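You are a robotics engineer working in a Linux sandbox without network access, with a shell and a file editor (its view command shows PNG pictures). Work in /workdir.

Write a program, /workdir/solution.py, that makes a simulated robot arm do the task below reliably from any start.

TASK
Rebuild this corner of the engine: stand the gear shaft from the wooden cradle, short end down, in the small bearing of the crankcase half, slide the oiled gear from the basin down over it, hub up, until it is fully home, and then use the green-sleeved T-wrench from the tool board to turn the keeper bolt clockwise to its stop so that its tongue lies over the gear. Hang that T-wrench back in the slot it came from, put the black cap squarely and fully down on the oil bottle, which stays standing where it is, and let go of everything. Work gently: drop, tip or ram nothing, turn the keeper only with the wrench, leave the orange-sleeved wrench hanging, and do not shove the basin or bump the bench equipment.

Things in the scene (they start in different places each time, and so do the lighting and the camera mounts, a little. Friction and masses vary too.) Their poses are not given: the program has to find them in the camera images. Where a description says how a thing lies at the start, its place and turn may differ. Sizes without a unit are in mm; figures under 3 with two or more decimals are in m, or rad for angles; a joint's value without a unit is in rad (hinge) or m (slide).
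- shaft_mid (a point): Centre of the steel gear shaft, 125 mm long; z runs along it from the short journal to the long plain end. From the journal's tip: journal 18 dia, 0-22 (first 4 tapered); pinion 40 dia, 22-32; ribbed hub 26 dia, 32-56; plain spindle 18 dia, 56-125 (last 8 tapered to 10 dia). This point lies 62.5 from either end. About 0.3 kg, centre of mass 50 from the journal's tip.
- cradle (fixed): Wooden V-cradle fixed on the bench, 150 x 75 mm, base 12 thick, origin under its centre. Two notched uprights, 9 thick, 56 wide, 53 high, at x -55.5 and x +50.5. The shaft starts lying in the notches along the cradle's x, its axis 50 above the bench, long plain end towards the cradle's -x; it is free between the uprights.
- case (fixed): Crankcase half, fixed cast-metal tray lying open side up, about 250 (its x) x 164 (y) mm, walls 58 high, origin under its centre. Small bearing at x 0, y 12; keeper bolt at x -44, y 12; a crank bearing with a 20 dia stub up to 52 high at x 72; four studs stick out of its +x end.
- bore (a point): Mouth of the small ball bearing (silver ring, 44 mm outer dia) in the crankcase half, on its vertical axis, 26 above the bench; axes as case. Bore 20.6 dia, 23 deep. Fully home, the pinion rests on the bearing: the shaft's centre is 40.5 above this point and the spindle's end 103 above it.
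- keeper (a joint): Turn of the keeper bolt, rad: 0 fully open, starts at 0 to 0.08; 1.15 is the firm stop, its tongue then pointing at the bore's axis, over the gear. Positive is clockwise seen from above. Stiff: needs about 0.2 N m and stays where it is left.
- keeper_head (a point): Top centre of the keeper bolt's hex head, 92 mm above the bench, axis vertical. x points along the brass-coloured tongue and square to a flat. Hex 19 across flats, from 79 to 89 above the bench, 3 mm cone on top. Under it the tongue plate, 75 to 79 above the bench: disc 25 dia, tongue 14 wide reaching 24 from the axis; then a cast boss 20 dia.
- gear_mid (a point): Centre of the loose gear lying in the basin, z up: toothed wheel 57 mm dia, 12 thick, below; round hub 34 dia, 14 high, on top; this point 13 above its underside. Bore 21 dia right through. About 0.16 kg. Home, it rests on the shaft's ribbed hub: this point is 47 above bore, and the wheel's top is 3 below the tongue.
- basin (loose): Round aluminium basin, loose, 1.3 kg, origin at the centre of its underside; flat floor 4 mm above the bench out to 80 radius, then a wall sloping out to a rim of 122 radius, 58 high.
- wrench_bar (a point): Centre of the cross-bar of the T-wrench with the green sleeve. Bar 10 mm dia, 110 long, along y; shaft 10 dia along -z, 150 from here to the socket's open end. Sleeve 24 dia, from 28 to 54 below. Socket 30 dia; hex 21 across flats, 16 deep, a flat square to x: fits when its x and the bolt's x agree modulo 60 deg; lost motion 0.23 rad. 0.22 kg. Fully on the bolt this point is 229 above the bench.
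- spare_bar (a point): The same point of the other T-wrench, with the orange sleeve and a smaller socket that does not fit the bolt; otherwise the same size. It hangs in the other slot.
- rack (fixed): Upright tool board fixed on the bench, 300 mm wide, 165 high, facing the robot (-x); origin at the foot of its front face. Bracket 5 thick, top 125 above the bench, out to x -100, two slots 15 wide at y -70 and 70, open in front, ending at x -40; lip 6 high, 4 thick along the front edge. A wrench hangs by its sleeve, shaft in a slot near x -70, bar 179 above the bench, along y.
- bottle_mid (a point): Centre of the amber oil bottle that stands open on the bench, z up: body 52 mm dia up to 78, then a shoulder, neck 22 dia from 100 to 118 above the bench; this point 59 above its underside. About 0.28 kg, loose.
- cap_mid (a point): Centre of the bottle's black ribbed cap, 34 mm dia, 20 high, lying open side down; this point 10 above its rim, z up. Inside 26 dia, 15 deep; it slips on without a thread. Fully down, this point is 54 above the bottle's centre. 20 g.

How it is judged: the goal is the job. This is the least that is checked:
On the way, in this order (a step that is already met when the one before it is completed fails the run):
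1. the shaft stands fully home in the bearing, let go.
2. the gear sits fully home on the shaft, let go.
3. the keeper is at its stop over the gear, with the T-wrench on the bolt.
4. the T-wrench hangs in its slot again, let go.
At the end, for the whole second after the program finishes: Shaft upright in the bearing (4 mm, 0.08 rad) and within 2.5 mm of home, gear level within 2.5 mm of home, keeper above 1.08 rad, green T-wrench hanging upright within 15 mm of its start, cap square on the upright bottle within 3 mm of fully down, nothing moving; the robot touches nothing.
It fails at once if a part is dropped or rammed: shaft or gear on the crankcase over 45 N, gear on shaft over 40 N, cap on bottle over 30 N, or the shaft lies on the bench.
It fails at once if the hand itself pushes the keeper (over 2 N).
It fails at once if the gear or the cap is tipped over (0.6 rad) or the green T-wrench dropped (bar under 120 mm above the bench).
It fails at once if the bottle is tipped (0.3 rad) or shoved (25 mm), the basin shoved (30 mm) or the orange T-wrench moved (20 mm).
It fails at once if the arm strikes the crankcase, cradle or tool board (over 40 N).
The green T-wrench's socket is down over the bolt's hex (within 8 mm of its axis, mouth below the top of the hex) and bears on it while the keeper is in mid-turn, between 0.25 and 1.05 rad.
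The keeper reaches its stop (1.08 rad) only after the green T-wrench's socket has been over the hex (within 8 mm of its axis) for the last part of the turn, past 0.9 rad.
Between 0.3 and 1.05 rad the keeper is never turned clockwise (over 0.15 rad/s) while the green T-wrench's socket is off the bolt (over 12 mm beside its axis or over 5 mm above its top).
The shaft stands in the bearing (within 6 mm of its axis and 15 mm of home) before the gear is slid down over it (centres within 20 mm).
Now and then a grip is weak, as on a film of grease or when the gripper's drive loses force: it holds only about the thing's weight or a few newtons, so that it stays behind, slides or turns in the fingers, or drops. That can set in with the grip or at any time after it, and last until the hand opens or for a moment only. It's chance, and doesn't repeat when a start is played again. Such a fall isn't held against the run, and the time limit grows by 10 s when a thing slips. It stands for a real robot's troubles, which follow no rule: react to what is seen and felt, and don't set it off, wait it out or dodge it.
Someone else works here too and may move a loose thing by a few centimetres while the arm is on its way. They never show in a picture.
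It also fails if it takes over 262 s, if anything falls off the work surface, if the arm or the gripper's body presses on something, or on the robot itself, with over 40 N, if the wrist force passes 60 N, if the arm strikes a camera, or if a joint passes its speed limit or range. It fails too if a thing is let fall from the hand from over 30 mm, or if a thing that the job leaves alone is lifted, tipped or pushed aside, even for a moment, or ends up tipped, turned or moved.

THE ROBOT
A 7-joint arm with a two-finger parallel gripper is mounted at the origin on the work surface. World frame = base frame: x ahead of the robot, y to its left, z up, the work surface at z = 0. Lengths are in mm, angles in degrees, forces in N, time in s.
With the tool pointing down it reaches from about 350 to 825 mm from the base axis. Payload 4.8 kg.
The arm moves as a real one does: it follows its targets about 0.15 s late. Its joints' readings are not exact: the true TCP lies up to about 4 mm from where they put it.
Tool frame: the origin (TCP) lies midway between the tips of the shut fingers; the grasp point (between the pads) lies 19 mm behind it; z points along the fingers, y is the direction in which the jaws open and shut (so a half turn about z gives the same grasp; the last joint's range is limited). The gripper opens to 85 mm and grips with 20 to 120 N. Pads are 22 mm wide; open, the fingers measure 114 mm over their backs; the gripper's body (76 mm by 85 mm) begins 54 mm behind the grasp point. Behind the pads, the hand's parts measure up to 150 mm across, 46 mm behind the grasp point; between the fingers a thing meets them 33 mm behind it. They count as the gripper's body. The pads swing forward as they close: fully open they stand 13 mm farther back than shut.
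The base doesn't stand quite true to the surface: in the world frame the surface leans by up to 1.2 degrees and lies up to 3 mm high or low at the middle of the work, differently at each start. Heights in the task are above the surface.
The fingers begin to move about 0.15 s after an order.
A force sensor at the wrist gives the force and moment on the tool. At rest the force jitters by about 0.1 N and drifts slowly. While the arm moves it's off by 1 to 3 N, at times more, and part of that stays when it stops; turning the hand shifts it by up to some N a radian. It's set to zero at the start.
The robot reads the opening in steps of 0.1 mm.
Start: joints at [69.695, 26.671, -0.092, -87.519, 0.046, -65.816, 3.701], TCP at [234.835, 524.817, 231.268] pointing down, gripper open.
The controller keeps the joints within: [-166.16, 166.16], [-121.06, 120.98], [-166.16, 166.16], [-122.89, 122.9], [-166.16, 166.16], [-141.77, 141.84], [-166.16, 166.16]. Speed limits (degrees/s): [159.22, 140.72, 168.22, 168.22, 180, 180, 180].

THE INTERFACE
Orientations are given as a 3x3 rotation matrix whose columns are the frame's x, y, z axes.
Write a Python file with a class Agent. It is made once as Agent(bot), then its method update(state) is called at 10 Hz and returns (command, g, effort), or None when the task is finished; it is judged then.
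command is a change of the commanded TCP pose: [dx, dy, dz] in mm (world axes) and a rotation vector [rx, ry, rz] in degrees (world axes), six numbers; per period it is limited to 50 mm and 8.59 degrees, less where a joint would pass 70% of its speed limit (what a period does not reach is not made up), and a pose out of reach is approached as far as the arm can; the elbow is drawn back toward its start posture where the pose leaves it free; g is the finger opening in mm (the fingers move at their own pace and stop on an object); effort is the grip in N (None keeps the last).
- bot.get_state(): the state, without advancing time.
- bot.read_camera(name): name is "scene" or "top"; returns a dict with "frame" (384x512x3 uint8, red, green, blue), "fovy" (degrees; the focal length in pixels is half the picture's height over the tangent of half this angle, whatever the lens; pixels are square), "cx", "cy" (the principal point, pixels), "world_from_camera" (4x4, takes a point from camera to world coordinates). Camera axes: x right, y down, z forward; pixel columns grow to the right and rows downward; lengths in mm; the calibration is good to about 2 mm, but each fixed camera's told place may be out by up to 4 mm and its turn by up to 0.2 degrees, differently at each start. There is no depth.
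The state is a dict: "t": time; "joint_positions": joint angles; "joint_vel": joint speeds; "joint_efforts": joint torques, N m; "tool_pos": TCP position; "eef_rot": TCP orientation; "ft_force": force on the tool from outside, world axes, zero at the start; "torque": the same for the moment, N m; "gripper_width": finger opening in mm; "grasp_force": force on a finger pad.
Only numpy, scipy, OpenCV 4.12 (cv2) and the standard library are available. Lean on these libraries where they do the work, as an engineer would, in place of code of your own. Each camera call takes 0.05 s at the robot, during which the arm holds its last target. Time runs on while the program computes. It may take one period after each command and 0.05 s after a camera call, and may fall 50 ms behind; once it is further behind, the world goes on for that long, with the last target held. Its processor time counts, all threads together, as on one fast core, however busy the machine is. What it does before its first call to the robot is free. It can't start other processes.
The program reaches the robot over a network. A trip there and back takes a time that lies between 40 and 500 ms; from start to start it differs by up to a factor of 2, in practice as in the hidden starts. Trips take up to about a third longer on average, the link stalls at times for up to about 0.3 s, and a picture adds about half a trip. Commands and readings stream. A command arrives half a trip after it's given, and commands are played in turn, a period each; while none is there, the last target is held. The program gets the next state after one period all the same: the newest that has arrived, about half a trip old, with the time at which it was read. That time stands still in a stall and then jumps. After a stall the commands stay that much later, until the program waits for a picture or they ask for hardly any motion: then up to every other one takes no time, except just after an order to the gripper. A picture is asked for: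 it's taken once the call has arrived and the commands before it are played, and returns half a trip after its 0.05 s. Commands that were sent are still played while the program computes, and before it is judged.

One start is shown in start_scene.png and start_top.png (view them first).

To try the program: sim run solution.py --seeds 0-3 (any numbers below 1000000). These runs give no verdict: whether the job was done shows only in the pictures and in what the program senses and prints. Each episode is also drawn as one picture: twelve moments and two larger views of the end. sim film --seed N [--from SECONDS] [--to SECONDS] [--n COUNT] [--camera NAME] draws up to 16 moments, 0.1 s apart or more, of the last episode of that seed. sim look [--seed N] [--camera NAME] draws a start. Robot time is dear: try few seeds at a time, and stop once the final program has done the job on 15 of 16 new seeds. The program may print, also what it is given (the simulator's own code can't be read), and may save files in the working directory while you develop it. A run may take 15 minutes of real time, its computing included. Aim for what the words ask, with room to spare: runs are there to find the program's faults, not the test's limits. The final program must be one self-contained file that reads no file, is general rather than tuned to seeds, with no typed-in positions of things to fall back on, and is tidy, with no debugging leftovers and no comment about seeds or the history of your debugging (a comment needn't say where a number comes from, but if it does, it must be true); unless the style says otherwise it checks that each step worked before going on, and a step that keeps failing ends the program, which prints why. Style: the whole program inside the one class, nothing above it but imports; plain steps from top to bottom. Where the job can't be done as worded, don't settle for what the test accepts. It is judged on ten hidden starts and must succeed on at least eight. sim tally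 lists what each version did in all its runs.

```bash
cd /workdir; ls -la; sim --help; nproc; python3 -V
```

View /workdir/start_scene.png

View /workdir/start_top.png

```text
total 572
drwxr-xr-x  3 agent agent   4096 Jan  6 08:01 .
drwxr-xr-x 23 root  root    4096 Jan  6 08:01 ..
drwxr-xr-x  2 agent agent   4096 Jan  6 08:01 pics
-rw-r--r--  1 agent agent 299149 Jan  1  1970 start_scene.png
-rw-r--r--  1 agent agent 270159 Jan  1  1970 start_top.png
usage: sim [-h] {run,look,film,tally} ...

positional arguments:
  {run,look,film,tally}

options:
  -h, --help            show this help message and exit
4
Python 3.13.15
```

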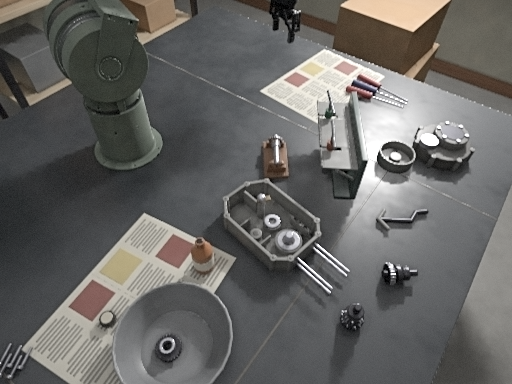

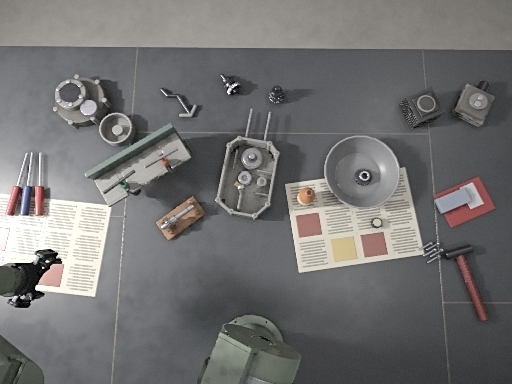

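```bash
cd /workdir; sim run --help; sim look --help; sim film --help; sim tally --help; ls pics; python3 -c "import cv2,scipy,numpy;print(cv2.__version__,scipy.__version__,numpy.__version__)"; pip list 2>/dev/null
```

```text
usage: sim run [-h] [--seeds SEEDS] [--film] program

positional arguments:
  program

options:
  -h, --help     show this help message and exit
  --seeds SEEDS
  --film
usage: sim look [-h] [--seed SEED] [--camera CAMERA]

options:
  -h, --help       show this help message and exit
  --seed SEED
  --camera CAMERA
usage: sim film [-h] [--seed SEED] [--from START] [--to STOP] [--n N]
                [--camera CAMERA]

options:
  -h, --help       show this help message and exit
  --seed SEED
  --from START
  --to STOP
  --n N
  --camera CAMERA
usage: sim tally [-h] [program]

positional arguments:
  program

options:
  -h, --help  show this help message and exit
4.12.0 1.16.1 2.3.5
```

```bash
cd /workdir; mkdir -p data; cat > cap.py <<'E'
import numpy as np, pickle, time, os, glob
class Agent:
    def __init__(s,bot):
        s.bot=bot
    def update(s,st):
        d={'st':st}
        for n in ('top','scene'):
            d[n]=[]
            for i in range(3):
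                d[n].append(s.bot.read_camera(n)); print(n,s.bot.get_state()['t'])
        k=len(glob.glob('/workdir/data/s*.pkl'))
        print(k,st)
        for n in ('top','scene'): print({a:b for a,b in d[n][0].items() if a!='frame'})
        pickle.dump(d,open('/workdir/data/s%d.pkl'%k,'wb'))
        return None
E
time sim run cap.py --seeds 0; ls data pics; sim look --seed 1; ls pics
```

```text
seed 0: ran (3.47 s)
  peaks (forces smoothed over 0.04 s; joint_speed as a share of its limit): {'wrist_N': 0.02, 'joint_speed': 0.0}
  printed:
    top 0.2667
    top 0.6167
    top 0.95
    scene 1.3333
    scene 1.7083
    scene 2.0667
    0 {'t': 0.0, 'joint_positions': array([ 6.96934298e+01,  2.67125800e+01, -8.49468418e-02, -8.75580565e+01,
            4.93219687e-02, -6.58187175e+01,  3.70366902e+00]), 'joint_vel': array([-0.07095059, -0.03843681, -0.0524213 ,  0.00886483,  0.03316027,
            0.0733746 ,  0.02635365]), 'joint_efforts': array([-1.70151568e-01, -7.49979506e+01, -4.75749745e+00,  2.70692054e+01,
           -1.21341109e+00, -5.89162118e-02,  5.76803204e-02]), 'tool_pos': array([234.60809583, 524.4221407 , 230.59511692]), 'eef_rot': array([[ 4.08397028e-01,  9.12804163e-01, -6.54359597e-04],
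           [ 9.12803058e-01, -4.08397552e-01, -1.41994108e-03],
           [-1.56336699e-03, -1.74017228e-05, -9.99998778e-01]]), 'ft_force': array([0., 0., 0.]), 'torque': array([-0.0023322 , -0.00150856, -0.003508  ]), 'grasp_force': 0.0, 'gripper_width': 85.35}
    {'fovy': 54.7314475473849, 'cx': 261.6870225287806, 'cy': 190.45669102403755, 'world_from_camera': array([[-5.87422041e-03, -9.82478583e-01,  1.86282922e-01,
             2.90378373e+02],
           [-9.99940456e-01,  7.48438656e-03,  7.94157001e-03,
            -3.63645494e+01],
           [-9.19663585e-03, -1.86225179e-01, -9.82464047e-01,
             1.24906883e+03],
           [ 0.00000000e+00,  0.00000000e+00,  0.00000000e+00,
             1.00000000e+00]])}
    {'fovy': 54.526735329343396, 'cx': 255.322338406155, 'cy': 191.03320289326726, 'world_from_camera': array([[ 7.78240945e-01,  5.01301468e-01, -3.78203477e-01,
             8.55277454e+02],
           [ 6.27923261e-01, -6.14214035e-01,  4.77968092e-01,
            -4.72224708e+02],
           [ 7.30822221e-03, -6.09457100e-01, -7.92785364e-01,
             8.82067106e+02],
           [ 0.00000000e+00,  0.00000000e+00,  0.00000000e+00,
             1.00000000e+00]])}
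1 run
data:
s0.pkl

pics:
picture: /workdir/pics/look_1.png
look_1.png

real	0m12.967s
user	0m0.063s
sys	0m0.009s
```

```bash
cd /workdir; sed -i 's/range(3)/range(2)/; /print(k,st)/d; /for n in (.top.,.scene.): print/d; s/; print(n,s.bot.*//' cap.py; time sim run cap.py --seeds 1-15 | grep seed; ls data pics; cat > v.py <<'E'
import pickle,cv2,numpy as np
for n in ('top','scene'):
  for j in range(4):
    ims=[pickle.load(open(f'data/s{k}.pkl','rb'))[n][0]['frame'][...,::-1] for k in range(4*j,4*j+4)]
    im=np.vstack([np.hstack(ims[:2]),np.hstack(ims[2:])])
    cv2.imwrite(f'pics/m_{n}{j}.png',cv2.resize(im,None,fx=1.75,fy=1.75,interpolation=cv2.INTER_CUBIC))
E
python3 v.py
```

```text
seed 1: ran (2.43 s)
seed 2: ran (3.09 s)
seed 3: ran (2.81 s)
seed 4: ran (2.59 s)
seed 5: ran (2.98 s)
seed 6: ran (3.2 s)
seed 7: ran (3.1 s)
seed 8: ran (2.85 s)
seed 9: ran (2.7 s)
seed 10: ran (3.24 s)
seed 11: ran (2.43 s)
seed 12: ran (3.09 s)
seed 13: ran (2.82 s)
seed 14: ran (2.43 s)
seed 15: ran (2.78 s)
data:
s0.pkl
s1.pkl
s10.pkl
s11.pkl
s12.pkl
s13.pkl
s14.pkl
s15.pkl
s2.pkl
s3.pkl
s4.pkl
s5.pkl
s6.pkl
s7.pkl
s8.pkl
s9.pkl

pics:
look_1.png

real	0m49.172s
user	0m0.044s
sys	0m0.024s
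```

View /workdir/pics/m_top0.png

View /workdir/pics/m_scene0.png

View /workdir/pics/m_top1.png

View /workdir/pics/m_top2.png

View /workdir/pics/m_top3.png

View /workdir/pics/m_scene2.png

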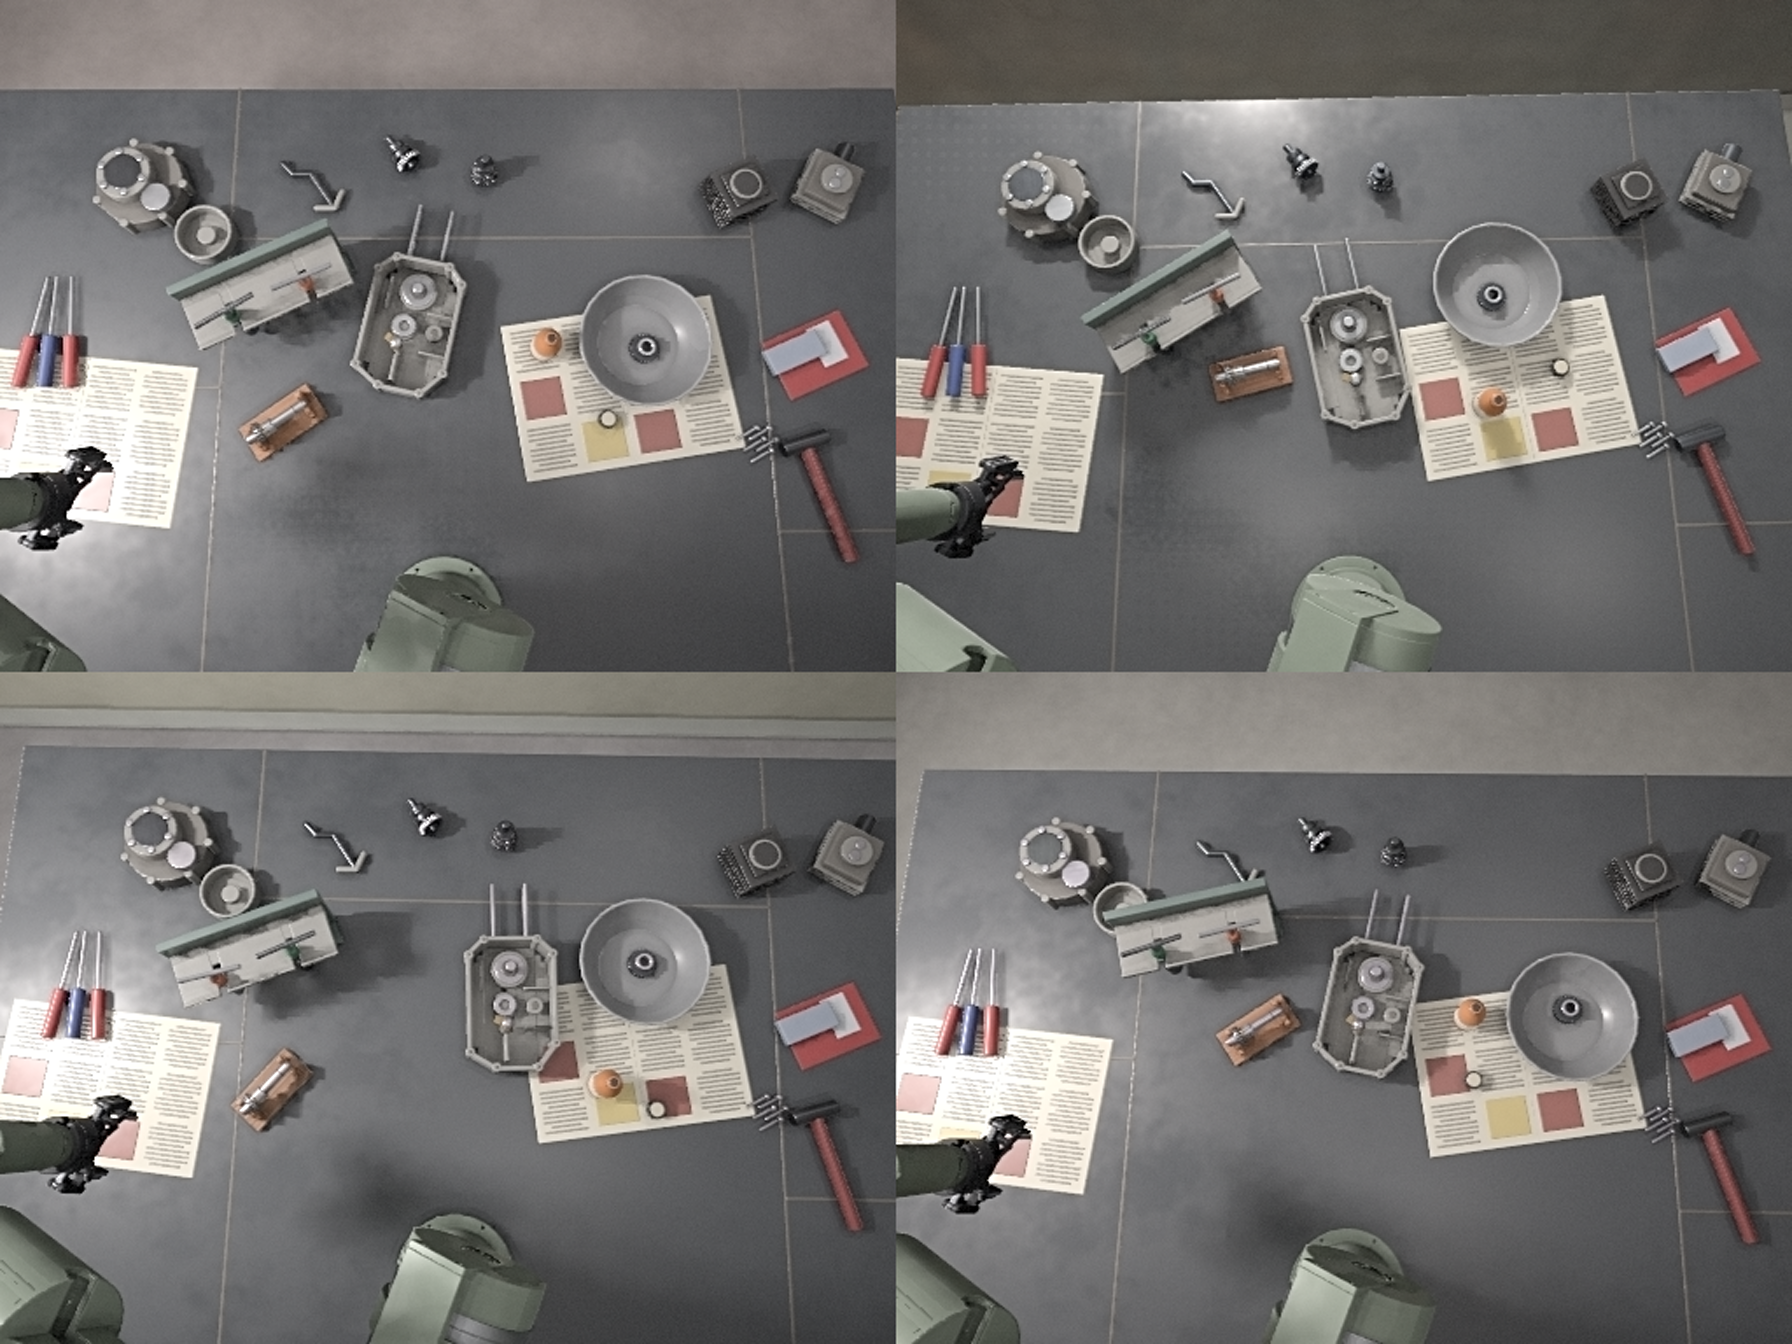

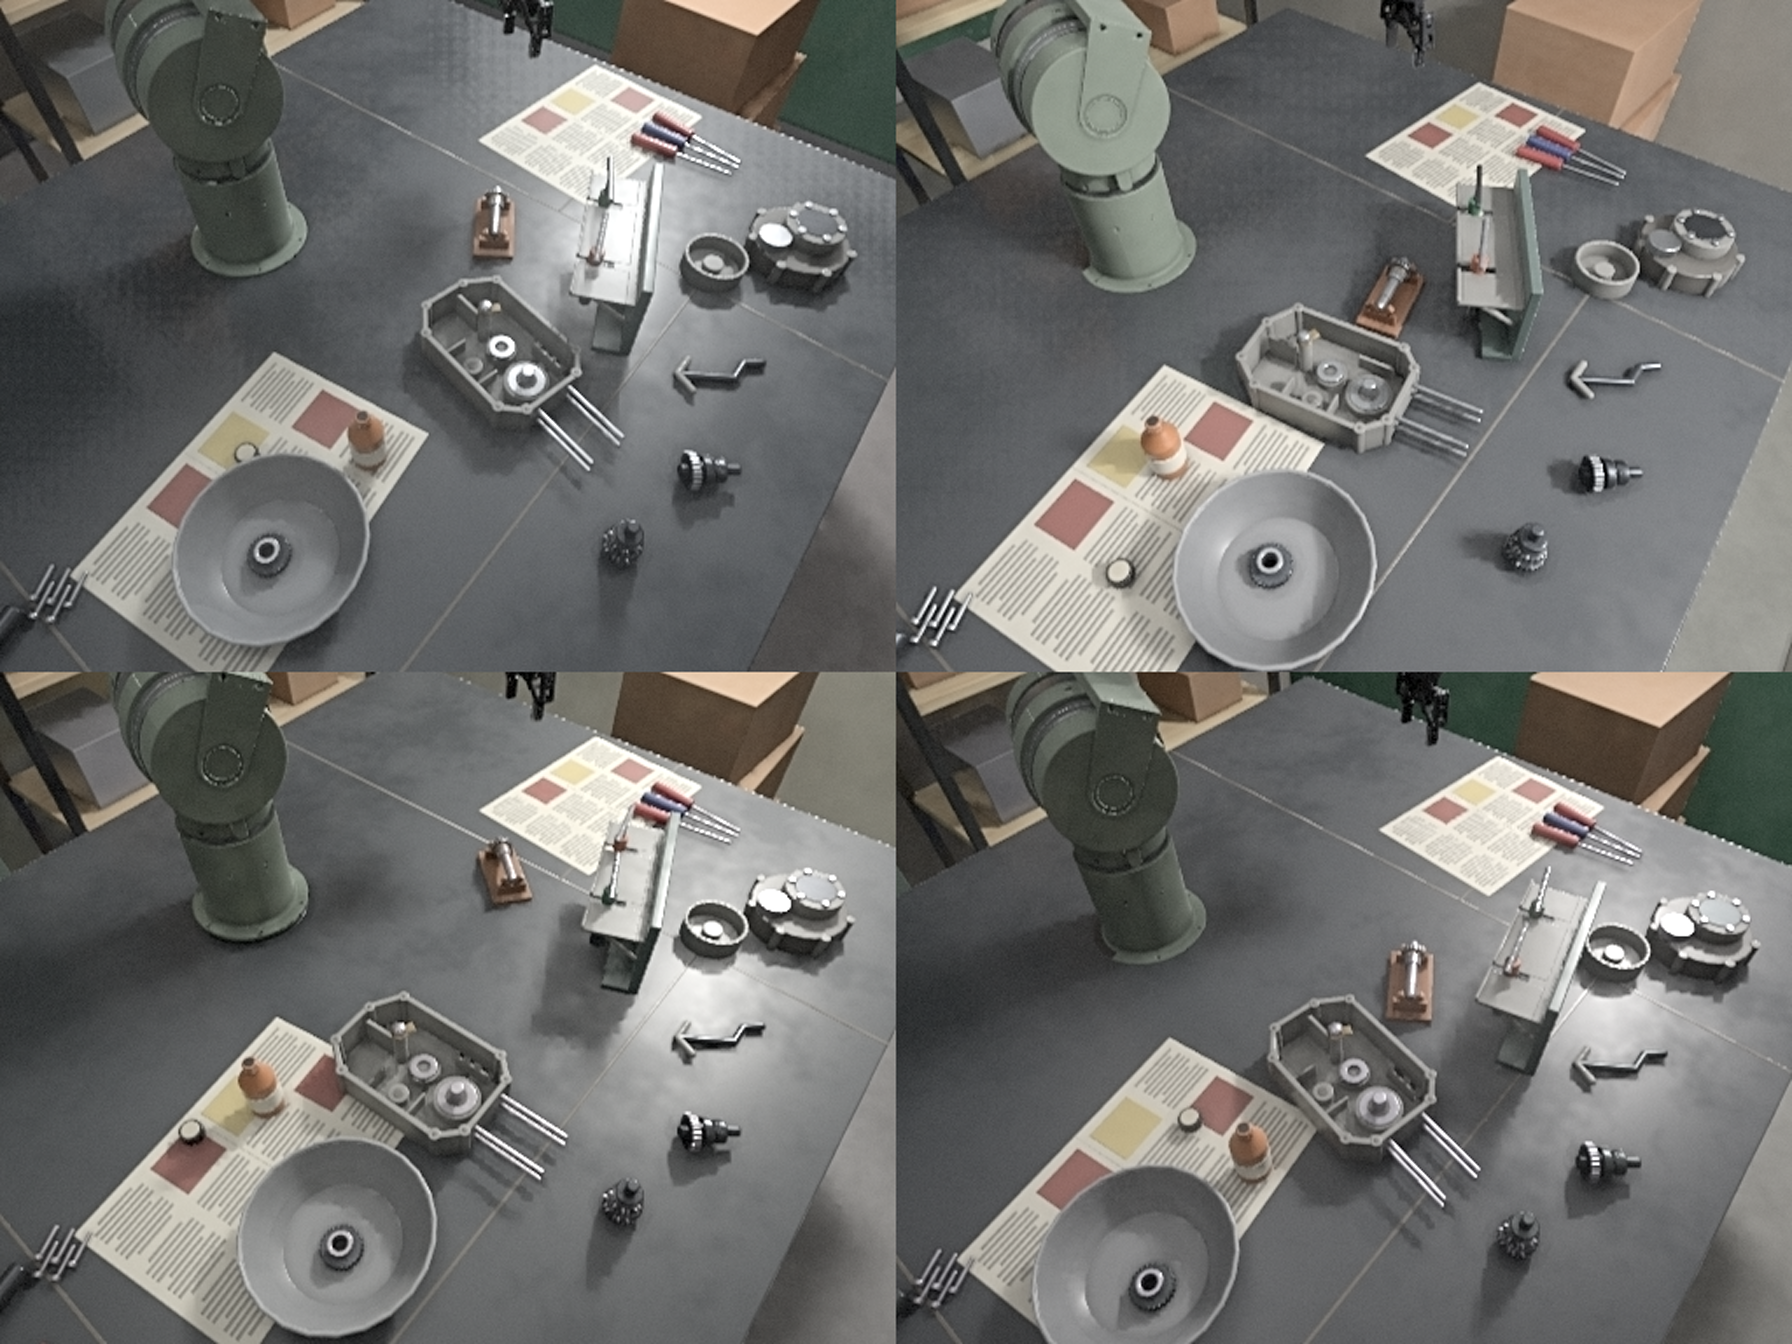

